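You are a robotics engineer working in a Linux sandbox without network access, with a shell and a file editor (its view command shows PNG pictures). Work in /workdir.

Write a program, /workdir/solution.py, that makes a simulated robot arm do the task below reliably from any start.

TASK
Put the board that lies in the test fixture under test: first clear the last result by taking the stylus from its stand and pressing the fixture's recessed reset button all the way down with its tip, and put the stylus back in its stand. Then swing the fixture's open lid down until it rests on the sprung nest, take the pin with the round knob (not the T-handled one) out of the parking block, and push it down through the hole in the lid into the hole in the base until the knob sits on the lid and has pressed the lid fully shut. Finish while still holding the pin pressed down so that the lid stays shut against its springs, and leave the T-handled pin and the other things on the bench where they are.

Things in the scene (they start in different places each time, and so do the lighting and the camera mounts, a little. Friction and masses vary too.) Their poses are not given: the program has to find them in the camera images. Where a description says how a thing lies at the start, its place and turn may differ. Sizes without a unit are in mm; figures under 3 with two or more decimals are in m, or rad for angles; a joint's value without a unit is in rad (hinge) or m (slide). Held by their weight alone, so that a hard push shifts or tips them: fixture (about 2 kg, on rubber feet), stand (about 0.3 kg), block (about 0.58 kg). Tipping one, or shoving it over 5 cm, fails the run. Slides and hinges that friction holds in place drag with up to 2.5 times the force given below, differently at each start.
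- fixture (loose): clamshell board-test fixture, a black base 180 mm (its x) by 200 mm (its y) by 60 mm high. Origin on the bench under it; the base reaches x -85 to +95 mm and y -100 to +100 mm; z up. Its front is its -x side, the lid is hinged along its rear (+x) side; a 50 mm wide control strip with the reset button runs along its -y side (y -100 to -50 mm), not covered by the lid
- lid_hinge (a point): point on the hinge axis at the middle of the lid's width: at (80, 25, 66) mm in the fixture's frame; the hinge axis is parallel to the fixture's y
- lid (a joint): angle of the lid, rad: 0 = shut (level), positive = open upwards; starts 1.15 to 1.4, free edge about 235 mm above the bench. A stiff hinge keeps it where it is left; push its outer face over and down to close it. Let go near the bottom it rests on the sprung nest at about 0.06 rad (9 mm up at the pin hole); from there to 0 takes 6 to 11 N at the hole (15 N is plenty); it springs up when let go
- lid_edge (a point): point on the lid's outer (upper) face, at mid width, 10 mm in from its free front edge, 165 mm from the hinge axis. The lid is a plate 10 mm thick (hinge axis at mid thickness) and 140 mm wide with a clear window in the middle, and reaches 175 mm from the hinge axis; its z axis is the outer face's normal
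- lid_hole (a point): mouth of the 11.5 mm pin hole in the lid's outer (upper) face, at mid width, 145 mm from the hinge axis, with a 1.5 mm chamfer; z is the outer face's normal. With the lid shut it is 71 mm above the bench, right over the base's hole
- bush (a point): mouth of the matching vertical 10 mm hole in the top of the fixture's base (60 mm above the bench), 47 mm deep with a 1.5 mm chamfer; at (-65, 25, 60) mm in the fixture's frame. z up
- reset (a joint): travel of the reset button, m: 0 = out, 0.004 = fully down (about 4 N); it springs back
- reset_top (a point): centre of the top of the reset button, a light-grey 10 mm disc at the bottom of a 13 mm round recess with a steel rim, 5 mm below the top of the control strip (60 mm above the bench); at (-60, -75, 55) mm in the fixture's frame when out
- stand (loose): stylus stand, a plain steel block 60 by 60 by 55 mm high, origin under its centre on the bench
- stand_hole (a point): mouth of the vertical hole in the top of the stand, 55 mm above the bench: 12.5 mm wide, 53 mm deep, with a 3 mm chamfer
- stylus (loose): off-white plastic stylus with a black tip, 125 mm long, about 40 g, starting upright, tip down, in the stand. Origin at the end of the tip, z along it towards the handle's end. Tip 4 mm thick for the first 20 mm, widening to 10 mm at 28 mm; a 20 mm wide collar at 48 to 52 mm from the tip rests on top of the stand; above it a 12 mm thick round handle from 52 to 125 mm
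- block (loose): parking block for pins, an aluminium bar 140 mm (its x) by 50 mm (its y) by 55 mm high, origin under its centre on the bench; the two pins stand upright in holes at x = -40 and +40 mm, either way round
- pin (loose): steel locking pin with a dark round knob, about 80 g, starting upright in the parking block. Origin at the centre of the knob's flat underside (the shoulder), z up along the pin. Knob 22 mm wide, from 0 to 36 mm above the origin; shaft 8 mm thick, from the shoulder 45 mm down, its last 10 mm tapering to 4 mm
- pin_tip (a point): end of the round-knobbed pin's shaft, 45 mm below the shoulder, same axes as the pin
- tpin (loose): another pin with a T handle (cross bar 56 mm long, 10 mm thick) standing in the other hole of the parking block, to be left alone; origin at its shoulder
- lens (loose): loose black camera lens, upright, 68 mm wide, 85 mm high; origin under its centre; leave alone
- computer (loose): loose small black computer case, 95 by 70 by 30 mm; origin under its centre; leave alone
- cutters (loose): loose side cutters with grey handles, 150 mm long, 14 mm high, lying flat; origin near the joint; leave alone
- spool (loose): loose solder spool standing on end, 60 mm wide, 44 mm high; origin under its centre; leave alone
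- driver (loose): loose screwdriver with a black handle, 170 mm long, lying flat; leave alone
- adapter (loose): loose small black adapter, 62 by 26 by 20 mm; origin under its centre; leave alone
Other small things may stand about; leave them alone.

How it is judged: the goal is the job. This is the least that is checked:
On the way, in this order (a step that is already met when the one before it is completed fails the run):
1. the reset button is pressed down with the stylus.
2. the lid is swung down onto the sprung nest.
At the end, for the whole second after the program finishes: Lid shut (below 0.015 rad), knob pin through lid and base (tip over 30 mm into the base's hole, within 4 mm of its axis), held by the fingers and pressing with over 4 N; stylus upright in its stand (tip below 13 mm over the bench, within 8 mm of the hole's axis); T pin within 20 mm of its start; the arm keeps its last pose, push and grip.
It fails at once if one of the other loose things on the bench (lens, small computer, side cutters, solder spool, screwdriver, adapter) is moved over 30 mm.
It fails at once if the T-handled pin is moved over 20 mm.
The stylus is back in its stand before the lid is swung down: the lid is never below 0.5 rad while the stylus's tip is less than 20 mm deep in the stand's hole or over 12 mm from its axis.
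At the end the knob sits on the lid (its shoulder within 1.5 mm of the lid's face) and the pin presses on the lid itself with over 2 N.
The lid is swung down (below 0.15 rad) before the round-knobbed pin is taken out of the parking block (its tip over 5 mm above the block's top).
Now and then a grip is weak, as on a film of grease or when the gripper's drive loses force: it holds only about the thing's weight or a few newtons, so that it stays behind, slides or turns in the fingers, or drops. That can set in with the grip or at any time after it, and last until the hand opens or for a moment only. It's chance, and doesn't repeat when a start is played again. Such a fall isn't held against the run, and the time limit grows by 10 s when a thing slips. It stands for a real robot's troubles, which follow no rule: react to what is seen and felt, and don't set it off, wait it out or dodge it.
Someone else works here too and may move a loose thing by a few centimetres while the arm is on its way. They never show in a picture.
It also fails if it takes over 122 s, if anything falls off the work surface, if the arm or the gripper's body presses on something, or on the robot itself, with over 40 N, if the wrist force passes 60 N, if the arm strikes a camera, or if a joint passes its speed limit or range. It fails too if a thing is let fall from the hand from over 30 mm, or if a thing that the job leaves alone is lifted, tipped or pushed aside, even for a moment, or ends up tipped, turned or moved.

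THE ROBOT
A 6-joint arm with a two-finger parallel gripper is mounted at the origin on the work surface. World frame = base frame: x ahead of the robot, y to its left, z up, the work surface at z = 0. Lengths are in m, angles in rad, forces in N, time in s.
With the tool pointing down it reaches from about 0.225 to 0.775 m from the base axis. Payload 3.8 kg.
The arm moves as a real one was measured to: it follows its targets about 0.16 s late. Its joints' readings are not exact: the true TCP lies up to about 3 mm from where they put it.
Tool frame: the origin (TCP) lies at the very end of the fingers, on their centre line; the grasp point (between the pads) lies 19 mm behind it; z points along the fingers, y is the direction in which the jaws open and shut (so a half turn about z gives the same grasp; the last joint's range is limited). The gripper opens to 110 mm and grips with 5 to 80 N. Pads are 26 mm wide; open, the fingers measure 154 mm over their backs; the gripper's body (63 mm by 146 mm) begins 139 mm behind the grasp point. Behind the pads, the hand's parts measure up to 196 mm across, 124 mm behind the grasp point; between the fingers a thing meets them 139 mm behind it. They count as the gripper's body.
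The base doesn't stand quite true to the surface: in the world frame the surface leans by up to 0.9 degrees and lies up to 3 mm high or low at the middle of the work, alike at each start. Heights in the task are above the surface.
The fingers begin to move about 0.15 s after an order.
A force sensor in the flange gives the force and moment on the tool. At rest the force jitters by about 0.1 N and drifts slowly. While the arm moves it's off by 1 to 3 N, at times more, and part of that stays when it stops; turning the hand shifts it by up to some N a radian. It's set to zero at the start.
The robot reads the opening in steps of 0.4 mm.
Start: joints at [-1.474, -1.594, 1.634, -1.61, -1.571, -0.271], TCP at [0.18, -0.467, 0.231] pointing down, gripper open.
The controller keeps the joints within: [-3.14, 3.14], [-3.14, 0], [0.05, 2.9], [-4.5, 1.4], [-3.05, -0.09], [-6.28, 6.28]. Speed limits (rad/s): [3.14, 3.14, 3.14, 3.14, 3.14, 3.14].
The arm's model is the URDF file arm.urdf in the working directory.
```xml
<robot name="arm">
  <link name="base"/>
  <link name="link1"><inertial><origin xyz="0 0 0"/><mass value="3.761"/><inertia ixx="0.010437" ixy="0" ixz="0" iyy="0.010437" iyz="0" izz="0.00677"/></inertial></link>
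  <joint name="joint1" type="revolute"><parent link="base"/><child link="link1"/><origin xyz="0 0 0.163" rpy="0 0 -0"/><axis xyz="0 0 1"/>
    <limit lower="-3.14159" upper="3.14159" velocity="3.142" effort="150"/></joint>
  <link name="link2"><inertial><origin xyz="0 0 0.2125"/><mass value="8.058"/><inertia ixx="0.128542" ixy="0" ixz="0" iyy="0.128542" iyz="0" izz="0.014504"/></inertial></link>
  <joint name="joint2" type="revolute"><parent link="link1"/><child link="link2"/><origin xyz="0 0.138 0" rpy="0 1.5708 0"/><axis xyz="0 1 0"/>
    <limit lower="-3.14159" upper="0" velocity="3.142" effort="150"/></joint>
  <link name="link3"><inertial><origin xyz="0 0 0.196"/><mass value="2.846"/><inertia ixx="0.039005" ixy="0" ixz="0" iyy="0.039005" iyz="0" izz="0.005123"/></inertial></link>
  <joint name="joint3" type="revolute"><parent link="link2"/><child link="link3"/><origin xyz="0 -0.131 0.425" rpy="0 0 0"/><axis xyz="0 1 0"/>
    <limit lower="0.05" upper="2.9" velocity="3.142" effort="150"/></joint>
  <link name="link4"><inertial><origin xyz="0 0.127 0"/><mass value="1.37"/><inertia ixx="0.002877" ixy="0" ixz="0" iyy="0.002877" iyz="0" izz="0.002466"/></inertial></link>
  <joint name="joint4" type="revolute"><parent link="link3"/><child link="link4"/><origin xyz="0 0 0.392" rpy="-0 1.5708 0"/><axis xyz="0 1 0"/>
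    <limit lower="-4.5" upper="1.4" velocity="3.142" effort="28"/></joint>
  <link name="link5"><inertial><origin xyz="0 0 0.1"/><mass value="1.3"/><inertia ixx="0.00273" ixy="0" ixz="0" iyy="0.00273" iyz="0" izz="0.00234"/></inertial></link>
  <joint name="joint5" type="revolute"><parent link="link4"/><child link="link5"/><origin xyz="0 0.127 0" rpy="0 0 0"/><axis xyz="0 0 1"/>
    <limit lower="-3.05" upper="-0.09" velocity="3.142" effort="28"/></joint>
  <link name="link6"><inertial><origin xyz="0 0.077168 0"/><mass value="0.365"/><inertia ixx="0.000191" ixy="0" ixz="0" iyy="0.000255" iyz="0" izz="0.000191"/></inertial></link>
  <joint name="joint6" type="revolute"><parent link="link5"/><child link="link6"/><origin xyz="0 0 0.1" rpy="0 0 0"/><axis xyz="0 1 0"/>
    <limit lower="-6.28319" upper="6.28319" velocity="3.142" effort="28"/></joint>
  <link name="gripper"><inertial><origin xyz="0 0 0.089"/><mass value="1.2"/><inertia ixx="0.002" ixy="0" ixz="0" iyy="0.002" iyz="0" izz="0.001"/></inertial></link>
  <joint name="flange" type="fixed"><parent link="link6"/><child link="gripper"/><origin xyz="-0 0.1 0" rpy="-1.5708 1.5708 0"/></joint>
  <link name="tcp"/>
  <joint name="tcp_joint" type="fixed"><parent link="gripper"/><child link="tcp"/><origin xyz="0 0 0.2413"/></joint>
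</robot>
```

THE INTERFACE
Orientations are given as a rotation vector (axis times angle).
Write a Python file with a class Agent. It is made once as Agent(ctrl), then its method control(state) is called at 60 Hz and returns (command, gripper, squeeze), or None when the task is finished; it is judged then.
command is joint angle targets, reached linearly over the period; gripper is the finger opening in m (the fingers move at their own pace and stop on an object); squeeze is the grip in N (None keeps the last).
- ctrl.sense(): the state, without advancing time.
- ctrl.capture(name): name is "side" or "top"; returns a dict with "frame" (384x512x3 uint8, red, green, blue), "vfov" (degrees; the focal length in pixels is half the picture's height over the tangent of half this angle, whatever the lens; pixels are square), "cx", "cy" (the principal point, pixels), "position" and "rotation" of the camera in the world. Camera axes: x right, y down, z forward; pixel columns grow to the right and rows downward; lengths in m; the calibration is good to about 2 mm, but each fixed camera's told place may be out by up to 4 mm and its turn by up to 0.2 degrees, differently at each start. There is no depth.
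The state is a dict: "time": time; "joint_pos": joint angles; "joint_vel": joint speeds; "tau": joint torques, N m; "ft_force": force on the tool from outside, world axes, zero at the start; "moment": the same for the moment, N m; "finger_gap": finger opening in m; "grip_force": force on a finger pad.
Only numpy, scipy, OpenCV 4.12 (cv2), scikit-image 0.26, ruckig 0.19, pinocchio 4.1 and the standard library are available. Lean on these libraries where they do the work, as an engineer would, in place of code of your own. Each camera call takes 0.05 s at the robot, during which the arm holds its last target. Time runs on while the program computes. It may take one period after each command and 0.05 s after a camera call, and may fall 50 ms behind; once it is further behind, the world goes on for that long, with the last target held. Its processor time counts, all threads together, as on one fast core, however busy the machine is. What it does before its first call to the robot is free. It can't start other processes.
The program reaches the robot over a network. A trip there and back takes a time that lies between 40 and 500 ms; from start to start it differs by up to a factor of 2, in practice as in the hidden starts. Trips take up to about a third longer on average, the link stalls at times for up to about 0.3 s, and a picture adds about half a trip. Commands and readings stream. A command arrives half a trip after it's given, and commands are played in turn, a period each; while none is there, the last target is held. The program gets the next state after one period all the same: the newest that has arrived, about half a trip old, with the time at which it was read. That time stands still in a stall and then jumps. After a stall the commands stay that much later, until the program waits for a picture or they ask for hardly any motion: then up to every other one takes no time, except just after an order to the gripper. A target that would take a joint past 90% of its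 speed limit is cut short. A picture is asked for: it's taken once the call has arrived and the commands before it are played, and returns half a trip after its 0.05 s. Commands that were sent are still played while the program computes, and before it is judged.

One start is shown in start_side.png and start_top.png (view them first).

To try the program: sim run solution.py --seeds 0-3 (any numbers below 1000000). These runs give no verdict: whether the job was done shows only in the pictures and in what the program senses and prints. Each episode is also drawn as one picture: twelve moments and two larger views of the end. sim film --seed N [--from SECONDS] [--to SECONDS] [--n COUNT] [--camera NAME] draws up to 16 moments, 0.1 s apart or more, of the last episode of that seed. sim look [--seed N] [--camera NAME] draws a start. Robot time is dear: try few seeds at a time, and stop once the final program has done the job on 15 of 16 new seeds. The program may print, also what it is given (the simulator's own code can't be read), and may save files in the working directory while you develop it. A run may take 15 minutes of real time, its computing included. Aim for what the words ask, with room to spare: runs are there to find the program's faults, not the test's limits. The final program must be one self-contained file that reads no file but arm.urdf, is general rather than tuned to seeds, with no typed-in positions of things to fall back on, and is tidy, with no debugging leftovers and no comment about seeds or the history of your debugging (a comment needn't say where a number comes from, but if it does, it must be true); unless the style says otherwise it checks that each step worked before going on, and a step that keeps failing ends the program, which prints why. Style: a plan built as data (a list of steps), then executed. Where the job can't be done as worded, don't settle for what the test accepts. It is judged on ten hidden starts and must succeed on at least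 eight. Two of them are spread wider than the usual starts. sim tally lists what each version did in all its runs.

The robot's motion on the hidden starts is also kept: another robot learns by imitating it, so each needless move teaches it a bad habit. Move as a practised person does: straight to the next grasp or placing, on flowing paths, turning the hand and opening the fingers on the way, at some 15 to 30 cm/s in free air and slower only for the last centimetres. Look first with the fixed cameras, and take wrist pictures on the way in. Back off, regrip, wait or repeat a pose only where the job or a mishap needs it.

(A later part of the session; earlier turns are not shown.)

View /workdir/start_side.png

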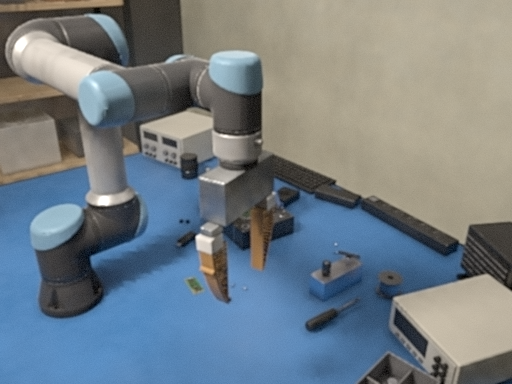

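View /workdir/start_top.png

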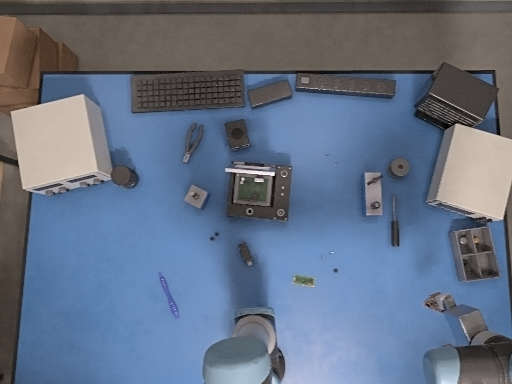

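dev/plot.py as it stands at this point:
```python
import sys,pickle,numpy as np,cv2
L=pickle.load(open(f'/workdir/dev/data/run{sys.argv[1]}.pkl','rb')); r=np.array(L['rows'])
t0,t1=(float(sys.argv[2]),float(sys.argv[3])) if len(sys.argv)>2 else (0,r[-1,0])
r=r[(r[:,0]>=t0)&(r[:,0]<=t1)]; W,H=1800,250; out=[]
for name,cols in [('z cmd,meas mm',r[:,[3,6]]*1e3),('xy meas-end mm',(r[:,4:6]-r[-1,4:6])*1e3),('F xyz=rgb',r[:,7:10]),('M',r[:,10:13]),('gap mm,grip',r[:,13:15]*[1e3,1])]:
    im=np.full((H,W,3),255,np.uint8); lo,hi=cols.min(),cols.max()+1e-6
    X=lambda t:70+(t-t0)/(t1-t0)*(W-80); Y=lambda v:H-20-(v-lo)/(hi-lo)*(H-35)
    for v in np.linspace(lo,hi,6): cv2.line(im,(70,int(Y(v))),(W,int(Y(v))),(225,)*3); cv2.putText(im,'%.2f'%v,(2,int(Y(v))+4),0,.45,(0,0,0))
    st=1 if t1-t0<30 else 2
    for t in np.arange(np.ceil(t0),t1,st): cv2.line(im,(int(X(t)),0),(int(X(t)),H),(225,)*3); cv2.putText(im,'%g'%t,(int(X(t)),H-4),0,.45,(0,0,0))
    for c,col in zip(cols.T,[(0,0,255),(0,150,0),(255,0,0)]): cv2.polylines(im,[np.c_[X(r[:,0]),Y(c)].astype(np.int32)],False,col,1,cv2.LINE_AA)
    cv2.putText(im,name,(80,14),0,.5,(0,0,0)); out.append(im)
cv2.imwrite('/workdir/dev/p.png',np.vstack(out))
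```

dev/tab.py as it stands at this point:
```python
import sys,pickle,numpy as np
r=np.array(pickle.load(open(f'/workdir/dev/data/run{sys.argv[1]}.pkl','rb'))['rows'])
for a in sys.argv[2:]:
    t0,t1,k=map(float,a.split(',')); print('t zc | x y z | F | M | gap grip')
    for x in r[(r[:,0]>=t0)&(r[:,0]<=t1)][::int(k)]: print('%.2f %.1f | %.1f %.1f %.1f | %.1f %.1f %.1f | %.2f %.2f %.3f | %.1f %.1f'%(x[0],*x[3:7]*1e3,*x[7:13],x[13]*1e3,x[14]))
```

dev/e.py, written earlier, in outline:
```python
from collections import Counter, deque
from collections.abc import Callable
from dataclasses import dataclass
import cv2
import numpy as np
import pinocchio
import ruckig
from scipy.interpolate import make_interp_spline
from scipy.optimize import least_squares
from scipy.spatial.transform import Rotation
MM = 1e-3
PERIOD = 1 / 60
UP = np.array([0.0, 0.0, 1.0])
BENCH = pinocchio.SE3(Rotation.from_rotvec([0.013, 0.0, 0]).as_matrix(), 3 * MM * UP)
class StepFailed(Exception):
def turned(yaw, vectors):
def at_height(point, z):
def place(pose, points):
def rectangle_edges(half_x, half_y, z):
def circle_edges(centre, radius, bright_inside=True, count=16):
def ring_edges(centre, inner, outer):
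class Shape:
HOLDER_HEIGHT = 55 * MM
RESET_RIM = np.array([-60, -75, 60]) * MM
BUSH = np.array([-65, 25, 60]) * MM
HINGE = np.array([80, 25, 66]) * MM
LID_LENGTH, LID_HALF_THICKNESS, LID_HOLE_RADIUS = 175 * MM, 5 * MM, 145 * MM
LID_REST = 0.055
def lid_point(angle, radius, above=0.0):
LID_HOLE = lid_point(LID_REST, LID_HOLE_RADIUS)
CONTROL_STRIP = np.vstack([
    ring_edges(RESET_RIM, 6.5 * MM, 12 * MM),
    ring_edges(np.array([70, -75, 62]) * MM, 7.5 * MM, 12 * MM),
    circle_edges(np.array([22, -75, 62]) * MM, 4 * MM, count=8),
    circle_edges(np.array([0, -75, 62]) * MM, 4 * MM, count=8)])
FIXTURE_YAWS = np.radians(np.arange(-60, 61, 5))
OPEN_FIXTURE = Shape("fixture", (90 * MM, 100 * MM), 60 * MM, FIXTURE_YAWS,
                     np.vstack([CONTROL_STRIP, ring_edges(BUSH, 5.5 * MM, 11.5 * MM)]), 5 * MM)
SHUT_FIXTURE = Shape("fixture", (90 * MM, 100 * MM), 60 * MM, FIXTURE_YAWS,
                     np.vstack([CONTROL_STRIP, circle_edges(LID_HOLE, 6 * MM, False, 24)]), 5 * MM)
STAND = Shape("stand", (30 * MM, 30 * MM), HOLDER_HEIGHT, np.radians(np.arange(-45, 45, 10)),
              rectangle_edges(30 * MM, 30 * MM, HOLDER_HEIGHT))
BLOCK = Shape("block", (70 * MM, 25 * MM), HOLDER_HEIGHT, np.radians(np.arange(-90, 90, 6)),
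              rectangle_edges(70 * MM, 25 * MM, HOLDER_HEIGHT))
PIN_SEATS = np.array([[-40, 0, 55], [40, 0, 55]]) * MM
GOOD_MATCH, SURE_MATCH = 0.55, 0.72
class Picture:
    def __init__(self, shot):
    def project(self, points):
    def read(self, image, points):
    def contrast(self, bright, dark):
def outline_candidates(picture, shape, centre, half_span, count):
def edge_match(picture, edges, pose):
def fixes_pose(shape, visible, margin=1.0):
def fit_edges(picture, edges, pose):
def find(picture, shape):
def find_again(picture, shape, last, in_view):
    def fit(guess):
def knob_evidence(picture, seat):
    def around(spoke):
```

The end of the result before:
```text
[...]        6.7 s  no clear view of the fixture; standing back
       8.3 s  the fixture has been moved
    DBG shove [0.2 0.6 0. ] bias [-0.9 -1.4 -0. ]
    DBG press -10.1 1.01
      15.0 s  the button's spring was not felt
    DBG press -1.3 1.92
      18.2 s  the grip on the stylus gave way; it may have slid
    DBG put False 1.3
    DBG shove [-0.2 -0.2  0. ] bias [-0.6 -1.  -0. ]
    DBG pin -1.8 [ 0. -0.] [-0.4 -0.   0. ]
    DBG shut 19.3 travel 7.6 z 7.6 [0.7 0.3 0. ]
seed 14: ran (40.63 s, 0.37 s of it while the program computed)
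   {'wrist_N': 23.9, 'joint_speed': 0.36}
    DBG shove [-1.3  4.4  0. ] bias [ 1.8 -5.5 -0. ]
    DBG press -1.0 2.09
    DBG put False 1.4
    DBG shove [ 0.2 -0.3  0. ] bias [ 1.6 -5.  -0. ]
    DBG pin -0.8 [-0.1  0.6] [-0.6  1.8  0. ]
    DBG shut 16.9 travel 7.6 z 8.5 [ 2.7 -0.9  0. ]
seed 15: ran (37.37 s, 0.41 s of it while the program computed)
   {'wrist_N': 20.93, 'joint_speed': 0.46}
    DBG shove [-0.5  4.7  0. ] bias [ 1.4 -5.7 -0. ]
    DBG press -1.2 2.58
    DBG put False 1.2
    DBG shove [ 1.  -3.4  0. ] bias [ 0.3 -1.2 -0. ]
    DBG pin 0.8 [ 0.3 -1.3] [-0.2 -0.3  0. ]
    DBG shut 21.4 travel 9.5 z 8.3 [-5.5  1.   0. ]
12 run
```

```bash
cd /workdir; cat > dev/dips.py <<'E'
import sys,pickle,numpy as np
for s in map(int,sys.argv[1:]):
    r=np.array(pickle.load(open(f'/workdir/dev/data/run{s}.pkl','rb'))['rows']); g=None; d=None
    for x in r:
        if x[15]>0: 
            if d is not None: print(s,'dip at %.2f after grip (t=%.1f z=%.0f) until open, min %.1f'%(d[0]-g,d[0],d[6]*1e3,m))
            g=d=None; continue
        if g is None:
            if x[14]>12 and x[13]>.005: g=x[0]
        elif d is None and x[14]<9 and x[13]>.005: d=x; m=x[14]
        elif d is not None:
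            m=min(m,x[14])
            if x[14]>12: print(s,'dip at %.2f after grip (t=%.1f z=%.0f) for %.2f min %.1f gap %.0f->%.0f z=%.0f'%(d[0]-g,d[0],d[6]*1e3,x[0]-d[0],m,d[13]*1e3,x[13]*1e3,x[6]*1e3)); d=None
E
python3 dev/dips.py $(seq 0 15)
python3 - <<'E'
import pickle,numpy as np
for s,t,tp in [(2,20.7,21.8),(8,7.8,8.7),(9,11.1,11.9),(13,6.4,15),(3,4.4,10.8)]:
    r=np.array(pickle.load(open(f'/workdir/dev/data/run{s}.pkl','rb'))['rows']); f=lambda t:np.array([np.interp(t,r[:,0],r[:,i]) for i in (4,5,6)])
    print(s,np.round((f(t)-[*f(tp)[:2],0])*1e3))
E
python3 dev/plot.py 12 30 45; cp dev/p.png dev/p1.png; python3 dev/plot.py 13 3 22; python3 dev/tab.py 11 31,34,10;python3 dev/tab.py 7 42.5,44.5,8;  python3 dev/tab.py 5 24.9,26.3,5
```

View /workdir/dev/p1.png

View /workdir/dev/p.png

```text
0 dip at 1.53 after grip (t=6.5 z=190) for 0.09 min 3.4 gap 10->9 z=190
2 dip at 0.21 after grip (t=7.0 z=67) until open, min 0.0
4 dip at 0.20 after grip (t=27.5 z=64) until open, min 0.0
5 dip at 0.23 after grip (t=25.6 z=64) until open, min 0.0
5 dip at 0.54 after grip (t=32.8 z=72) for 0.04 min 8.5 gap 20->18 z=77
6 dip at 1.86 after grip (t=10.2 z=119) for 0.10 min 2.4 gap 11->10 z=133
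6 dip at 0.68 after grip (t=42.6 z=65) for 0.54 min 7.2 gap 20->18 z=65
7 dip at 0.22 after grip (t=30.5 z=64) until open, min 0.0
13 dip at 0.22 after grip (t=4.6 z=67) until open, min 6.0
2 [ -1.   0. 172.]
8 [ -0.   0. 163.]
9 [ -0.   0. 162.]
13 [ 24. -94. 190.]
3 [  44. -227.  116.]
t zc | x y z | F | M | gap grip
31.01 82.8 | 520.6 40.9 87.1 | 2.1 0.1 -0.1 | -0.03 -0.01 -0.005 | 19.6 18.0
31.18 80.8 | 520.8 40.8 85.3 | 1.4 1.1 6.9 | 0.12 0.09 -0.006 | 19.6 18.0
31.34 78.8 | 521.1 40.8 83.7 | 0.6 0.7 9.6 | 0.13 0.46 0.005 | 19.6 18.0
31.50 76.8 | 521.1 40.8 81.9 | 0.1 1.2 10.7 | 0.11 0.57 0.004 | 18.9 40.0
31.66 76.6 | 521.1 40.8 80.1 | -0.0 0.9 12.2 | 0.09 0.69 0.007 | 18.9 40.0
31.84 76.6 | 521.7 40.8 79.0 | -3.6 1.3 29.8 | 0.32 1.87 0.030 | 18.9 40.0
32.00 76.6 | 521.7 40.8 78.9 | -4.5 0.9 32.5 | 0.31 2.12 0.034 | 18.9 40.0
32.17 76.9 | 521.6 40.8 78.9 | -2.3 0.6 31.1 | 0.21 1.38 0.027 | 18.9 40.0
32.34 77.1 | 521.4 40.8 79.0 | 1.8 -0.1 26.8 | 0.02 -0.05 0.009 | 18.9 40.0
32.51 77.2 | 521.2 40.8 79.0 | 5.6 -0.4 21.9 | -0.17 -1.30 -0.016 | 18.9 40.0
32.67 77.2 | 520.9 40.8 79.1 | 5.8 -0.6 20.2 | -0.23 -1.40 -0.009 | 18.9 40.0
t zc | x y z | F | M | gap grip
42.50 101.6 | 534.1 -10.8 110.7 | -2.1 2.2 -0.5 | 0.36 -0.15 -0.029 | 18.9 18.0
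42.62 99.0 | 534.1 -10.7 108.3 | -1.6 2.4 -0.3 | 0.30 -0.14 -0.031 | 18.9 18.0
42.76 96.3 | 534.2 -10.6 105.5 | -2.3 2.7 0.3 | 0.44 -0.11 -0.032 | 18.9 18.0
42.88 93.6 | 534.2 -10.4 103.0 | -2.2 2.2 -0.4 | 0.60 -0.16 -0.025 | 18.9 18.0
43.03 91.0 | 534.2 -10.3 100.0 | -2.2 3.3 -0.3 | 0.63 -0.14 -0.046 | 18.9 18.0
43.17 88.3 | 534.3 -10.3 97.3 | -2.1 2.8 -0.3 | 0.58 -0.13 -0.034 | 18.9 18.0
43.30 86.6 | 534.3 -10.2 94.6 | -2.1 2.4 -0.3 | 0.46 -0.10 -0.027 | 18.9 18.0
43.36 85.0 | 534.3 -10.2 93.5 | -2.6 2.7 -0.4 | 0.44 -0.08 -0.039 | 18.9 18.0
43.36 83.4 | 534.3 -10.2 93.5 | -2.6 2.7 -0.4 | 0.44 -0.08 -0.039 | 18.9 18.0
43.70 84.5 | 534.7 -10.0 88.2 | -2.0 3.0 4.5 | 0.47 -0.01 -0.038 | 18.9 18.0
43.82 84.5 | 534.8 -10.0 87.9 | -2.2 2.6 5.2 | 0.45 0.04 -0.036 | 18.9 18.0
43.96 84.5 | 534.8 -10.0 86.8 | -2.5 2.5 5.2 | 0.39 0.06 -0.028 | 18.9 18.0
44.09 84.4 | 534.9 -9.9 85.4 | -2.6 2.1 6.5 | 0.32 0.12 -0.029 | 18.9 18.0
44.23 84.2 | 534.8 -9.8 84.4 | -2.6 1.7 5.1 | 0.21 0.18 -0.025 | 17.3 40.0
44.36 84.1 | 534.7 -9.8 84.6 | -2.1 1.5 3.2 | 0.07 0.07 -0.025 | 17.3 40.0
44.49 84.1 | 534.6 -9.7 84.6 | -2.2 1.1 2.7 | -0.03 0.03 -0.027 | 17.3 40.0
t zc | x y z | F | M | gap grip
24.90 64.0 | 473.7 366.5 68.0 | -1.7 -3.8 -0.0 | -0.25 0.08 -0.144 | 45.8 0.0
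24.98 64.0 | 473.7 366.5 65.5 | -1.9 -3.5 0.0 | -0.25 0.09 -0.154 | 45.8 0.0
25.07 64.0 | 473.7 366.5 64.4 | -1.3 -3.5 0.1 | -0.24 0.06 -0.137 | 44.7 0.0
25.15 64.0 | 473.7 366.5 64.2 | -1.5 -3.8 0.2 | -0.27 0.06 -0.145 | 38.5 0.0
25.23 64.0 | 473.8 366.6 64.1 | -1.3 -3.8 0.0 | -0.26 0.06 -0.140 | 30.8 0.0
25.30 64.0 | 473.7 366.7 64.0 | -1.9 0.5 3.1 | 1.17 0.25 -0.155 | 21.9 2.0
25.41 64.6 | 473.8 366.6 64.1 | -1.6 -3.1 1.2 | -0.14 0.11 -0.145 | 19.6 18.0
25.48 68.6 | 473.8 366.6 64.1 | -1.8 -3.2 1.2 | -0.14 0.12 -0.145 | 19.6 18.0
25.55 78.6 | 473.8 366.6 64.1 | -1.9 -3.4 0.5 | -0.17 0.07 -0.151 | 19.6 9.3
25.65 93.5 | 473.8 366.6 64.1 | -1.8 -3.2 0.2 | -0.18 0.06 -0.148 | 20.0 8.2
25.72 110.1 | 473.7 366.5 64.3 | -1.4 -3.4 -0.8 | -0.23 0.06 -0.134 | 20.0 8.2
25.82 126.8 | 473.6 366.4 67.6 | -1.7 -3.6 -1.6 | -0.23 0.07 -0.141 | 19.6 8.2
25.91 143.4 | 473.5 366.4 75.1 | -2.0 -3.3 -2.4 | -0.22 0.10 -0.137 | 19.2 8.1
25.97 158.7 | 473.6 366.5 83.1 | -1.8 -3.9 -1.8 | -0.23 0.09 -0.141 | 18.5 8.1
26.07 167.8 | 473.9 366.6 100.4 | -2.7 -3.8 0.0 | -0.23 0.11 -0.156 | 5.0 0.0
26.15 168.8 | 474.0 366.7 116.4 | -3.4 -3.2 -0.3 | -0.22 0.12 -0.166 | 0.8 0.0
26.23 173.5 | 474.1 366.7 132.8 | -1.4 -2.9 -0.3 | -0.21 0.09 -0.132 | 0.4 0.0
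```

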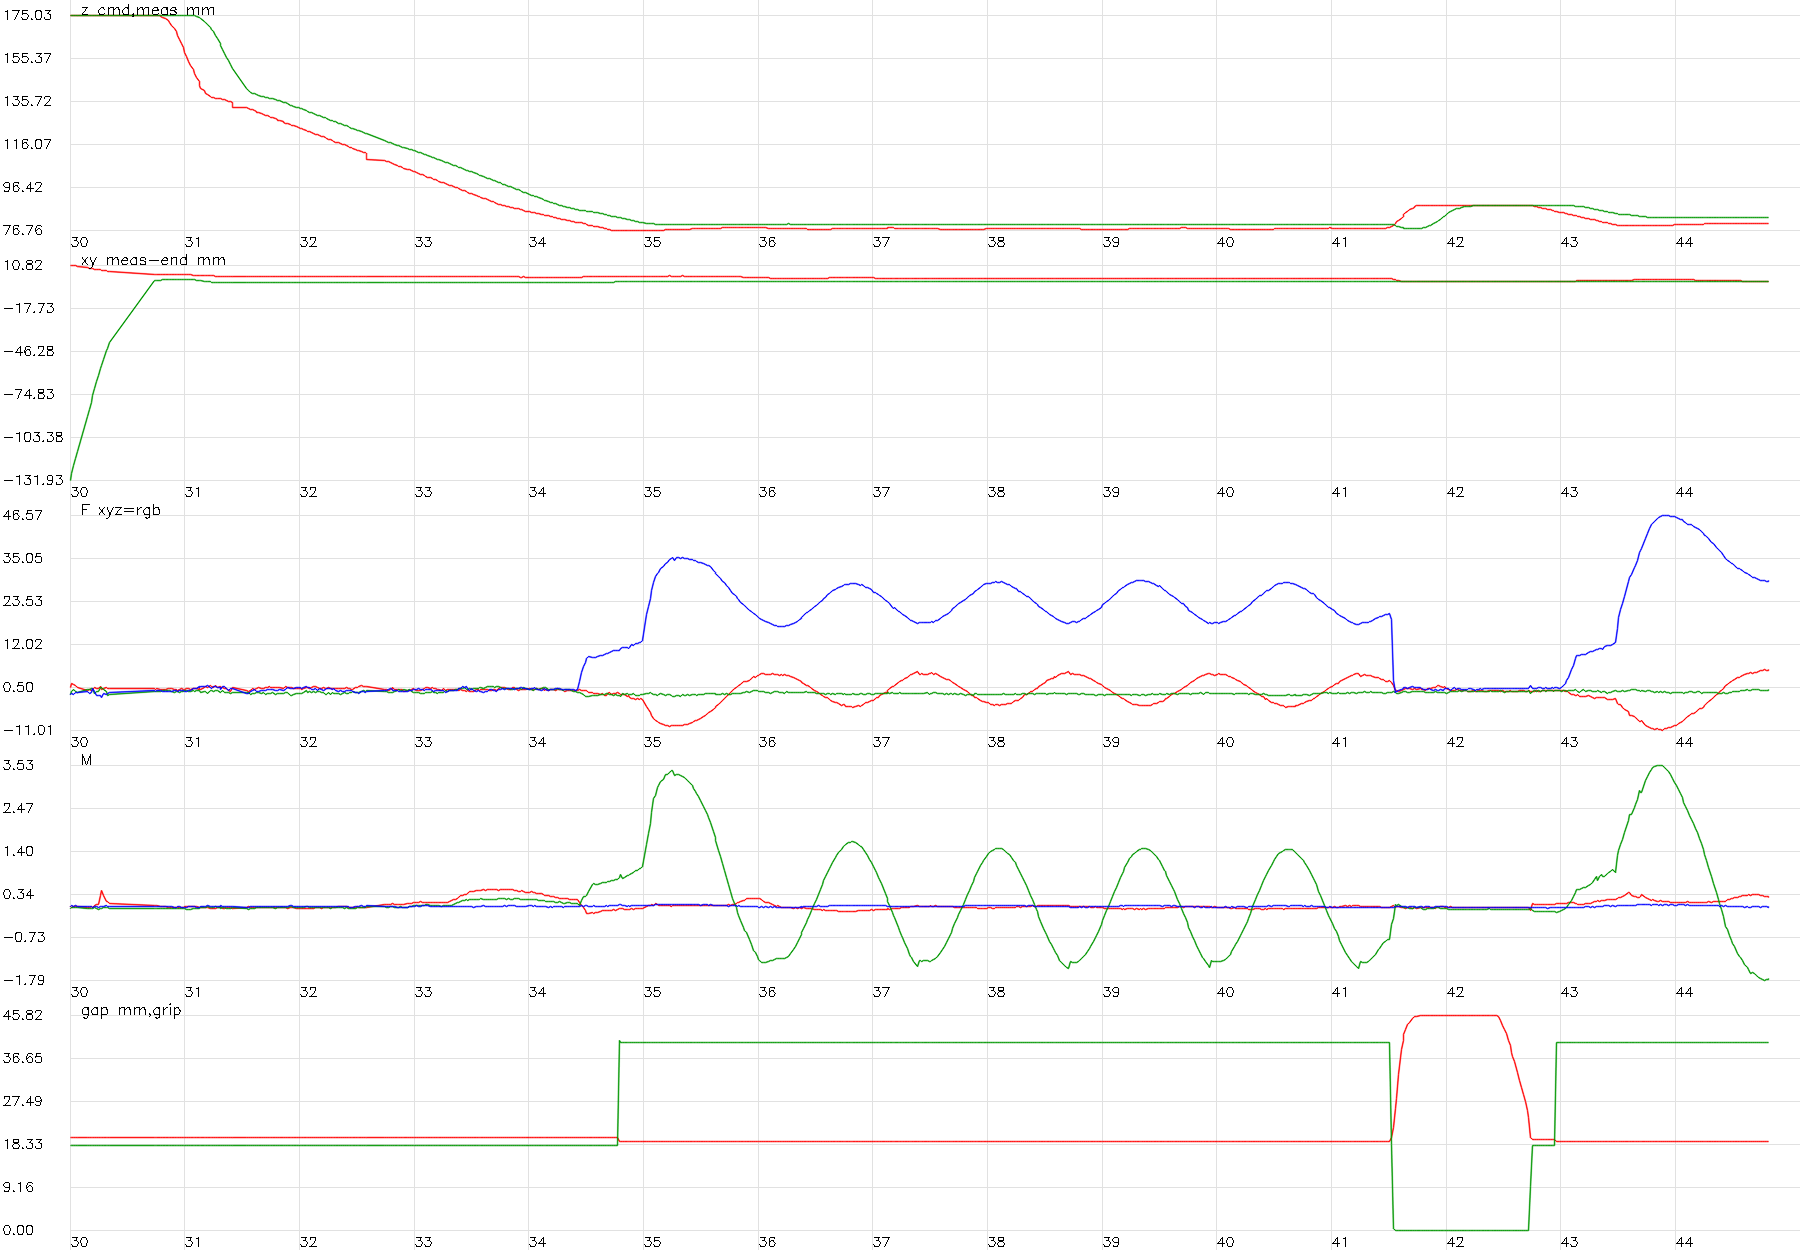

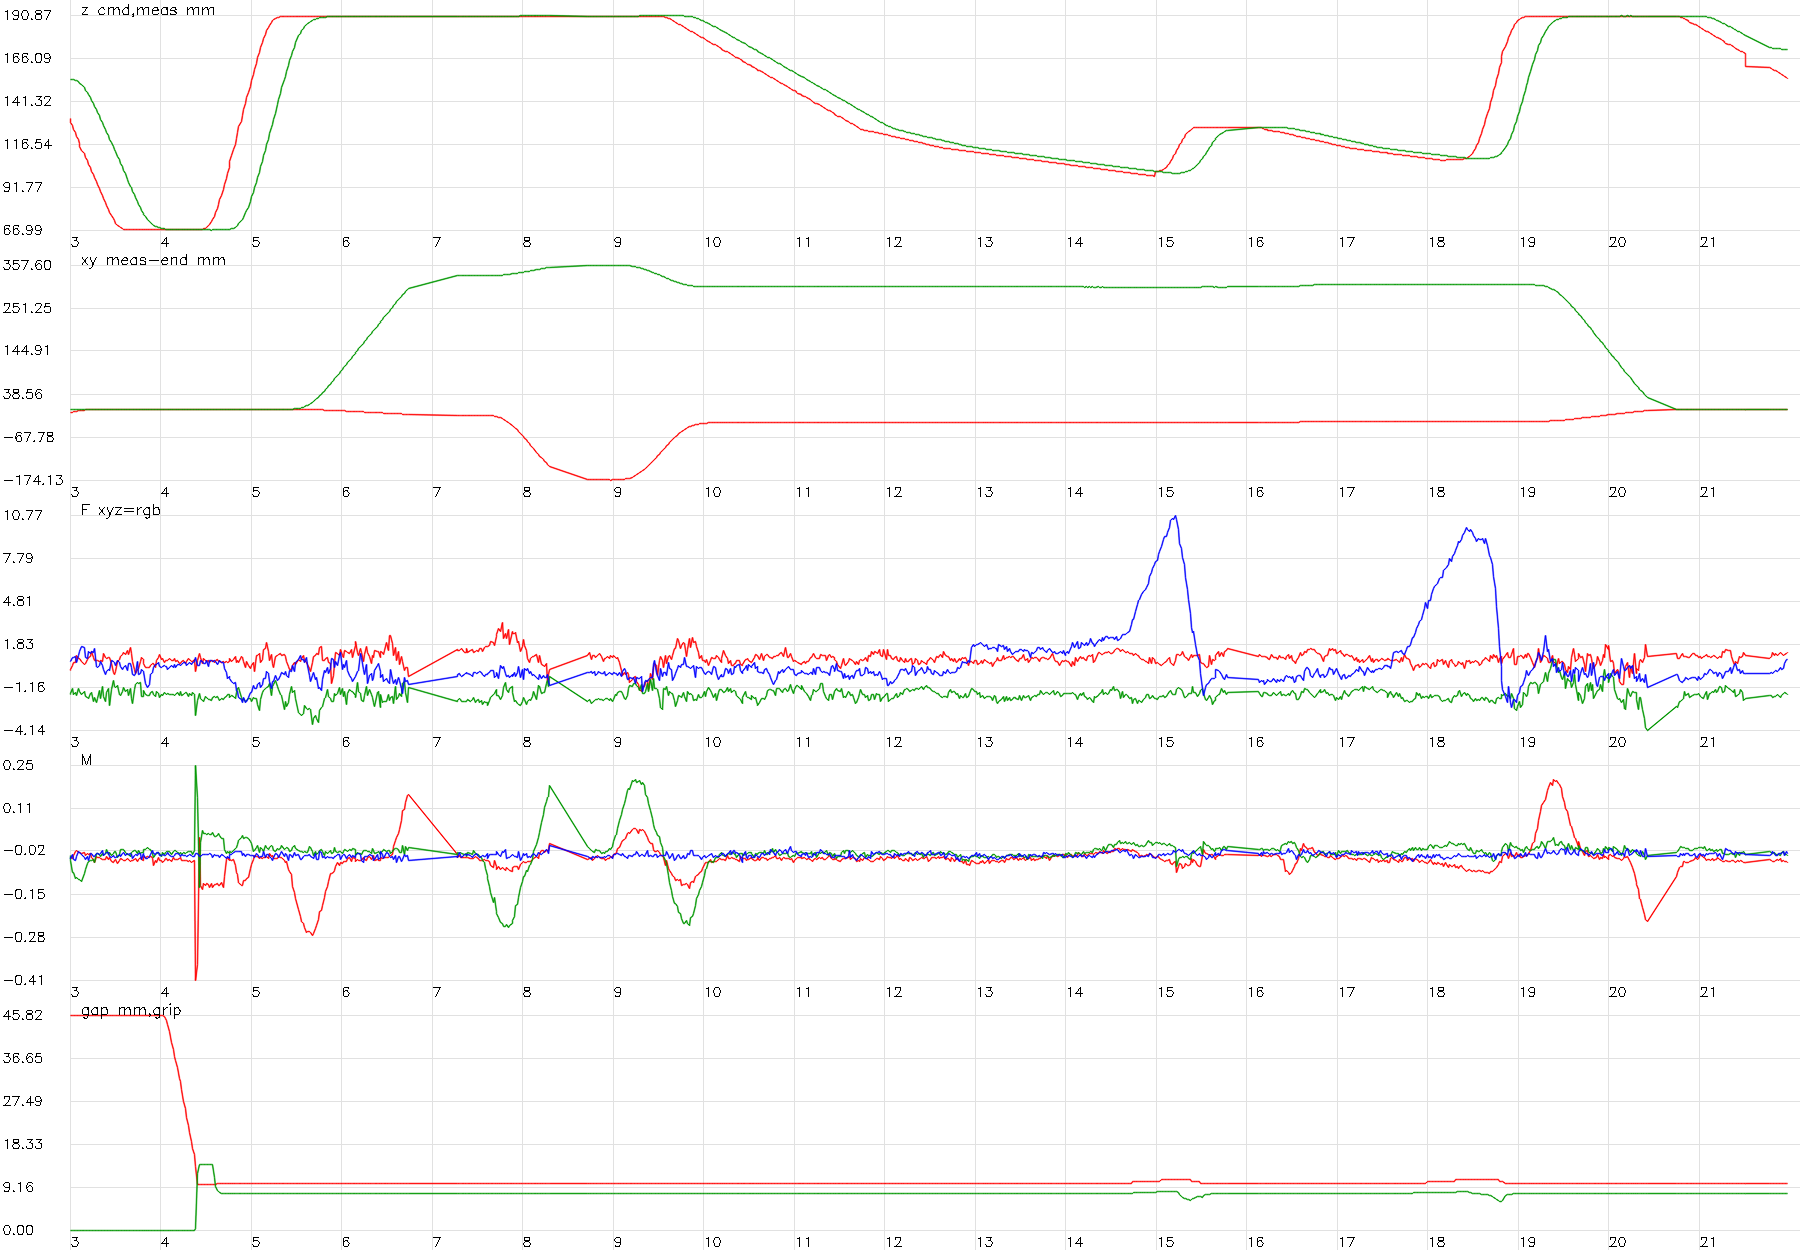

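```bash
cd /workdir; cat > dev/t4.py <<'E'
import sys,pickle; sys.path.insert(0,'dev')
from e import *
A=[];B=[]
u,v=np.meshgrid(np.arange(.11,-.11,-.00025),np.arange(.12,-.12,-.00025),indexing='ij'); arm=Arm()
for s in range(16):
    P=[x for x in pickle.load(open(f'dev/data/run{s}.pkl','rb'))['pics'] if x[1]=='top']
    p=Picture(P[0][2]); F=find(p,OPEN_FIXTURE); A.append(p.read(p.red,place(F,np.stack([u,v,0*u+.06],-1))))
    for x in P[5:]:
        p=Picture(x[2]); iv=lambda q:arm.in_view(p.position,q,x[3]['joint_pos']); f=find_again(p,SHUT_FIXTURE,F,iv)
        if f and len(f[1])>80 and lid_is_down(p,f[0]): B.append(p.read(p.red,place(f[0],np.stack([u,v,.071+(.08-u)*.055],-1))))
print(len(B)); o=[]
for X in (A,B):
    im=cv2.cvtColor(np.clip(np.median(X,0)*1.2,0,255).astype(np.uint8),cv2.COLOR_GRAY2BGR)
    for x in range(-100,101,20):
        for y in range(-100,101,20): cv2.circle(im,(480-4*y,440-4*x),2,(0,0,255) if x or y else (0,255,0),-1)
    o.append(im)
cv2.imwrite('dev/z.png',np.hstack(o))
m=np.median(A,0); print([(120-i/4,int(m[440:560,i].mean())) for i in range(100,220,4)]);print([(120-i/4,int(m[440:560,i].mean())) for i in range(560,660,4)]); print([(110-i/4,int(m[i,200:560].mean())) for i in range(540,660,4)])
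E
python3 dev/t4.py; grep -B1 "has been moved" dev/all_out.txt | grep DBG
```

View /workdir/dev/z.png

```text
17
[(95.0, 79), (94.0, 80), (93.0, 83), (92.0, 83), (91.0, 82), (90.0, 78), (89.0, 70), (88.0, 59), (87.0, 49), (86.0, 39), (85.0, 37), (84.0, 45), (83.0, 67), (82.0, 91), (81.0, 115), (80.0, 131), (79.0, 140), (78.0, 143), (77.0, 143), (76.0, 141), (75.0, 139), (74.0, 137), (73.0, 136), (72.0, 135), (71.0, 131), (70.0, 125), (69.0, 116), (68.0, 107), (67.0, 98), (66.0, 92)]
[(-20.0, 83), (-21.0, 81), (-22.0, 83), (-23.0, 89), (-24.0, 98), (-25.0, 109), (-26.0, 118), (-27.0, 126), (-28.0, 130), (-29.0, 133), (-30.0, 135), (-31.0, 137), (-32.0, 140), (-33.0, 142), (-34.0, 142), (-35.0, 140), (-36.0, 131), (-37.0, 117), (-38.0, 99), (-39.0, 78), (-40.0, 57), (-41.0, 38), (-42.0, 23), (-43.0, 13), (-44.0, 10)]
[(-25.0, 76), (-26.0, 77), (-27.0, 76), (-28.0, 76), (-29.0, 78), (-30.0, 85), (-31.0, 98), (-32.0, 110), (-33.0, 122), (-34.0, 128), (-35.0, 132), (-36.0, 134), (-37.0, 135), (-38.0, 137), (-39.0, 137), (-40.0, 131), (-41.0, 115), (-42.0, 92), (-43.0, 67), (-44.0, 52), (-45.0, 49), (-46.0, 57), (-47.0, 69), (-48.0, 77), (-49.0, 80), (-50.0, 80), (-51.0, 80), (-52.0, 80), (-53.0, 83), (-54.0, 87)]
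    DBG look fixture [-13.3  21.6  -5.2] 48 88 0.93
    DBG look fixture [16.6 -9.3 -1.3] 88 88 0.96
    DBG look fixture [  8.5  12.7 -10.7] 48 88 0.85
    DBG look fixture [-18.9 -11.   -3.2] 88 88 0.96
    DBG look fixture [-17.5 -26.7   1.7] 88 88 0.94
```

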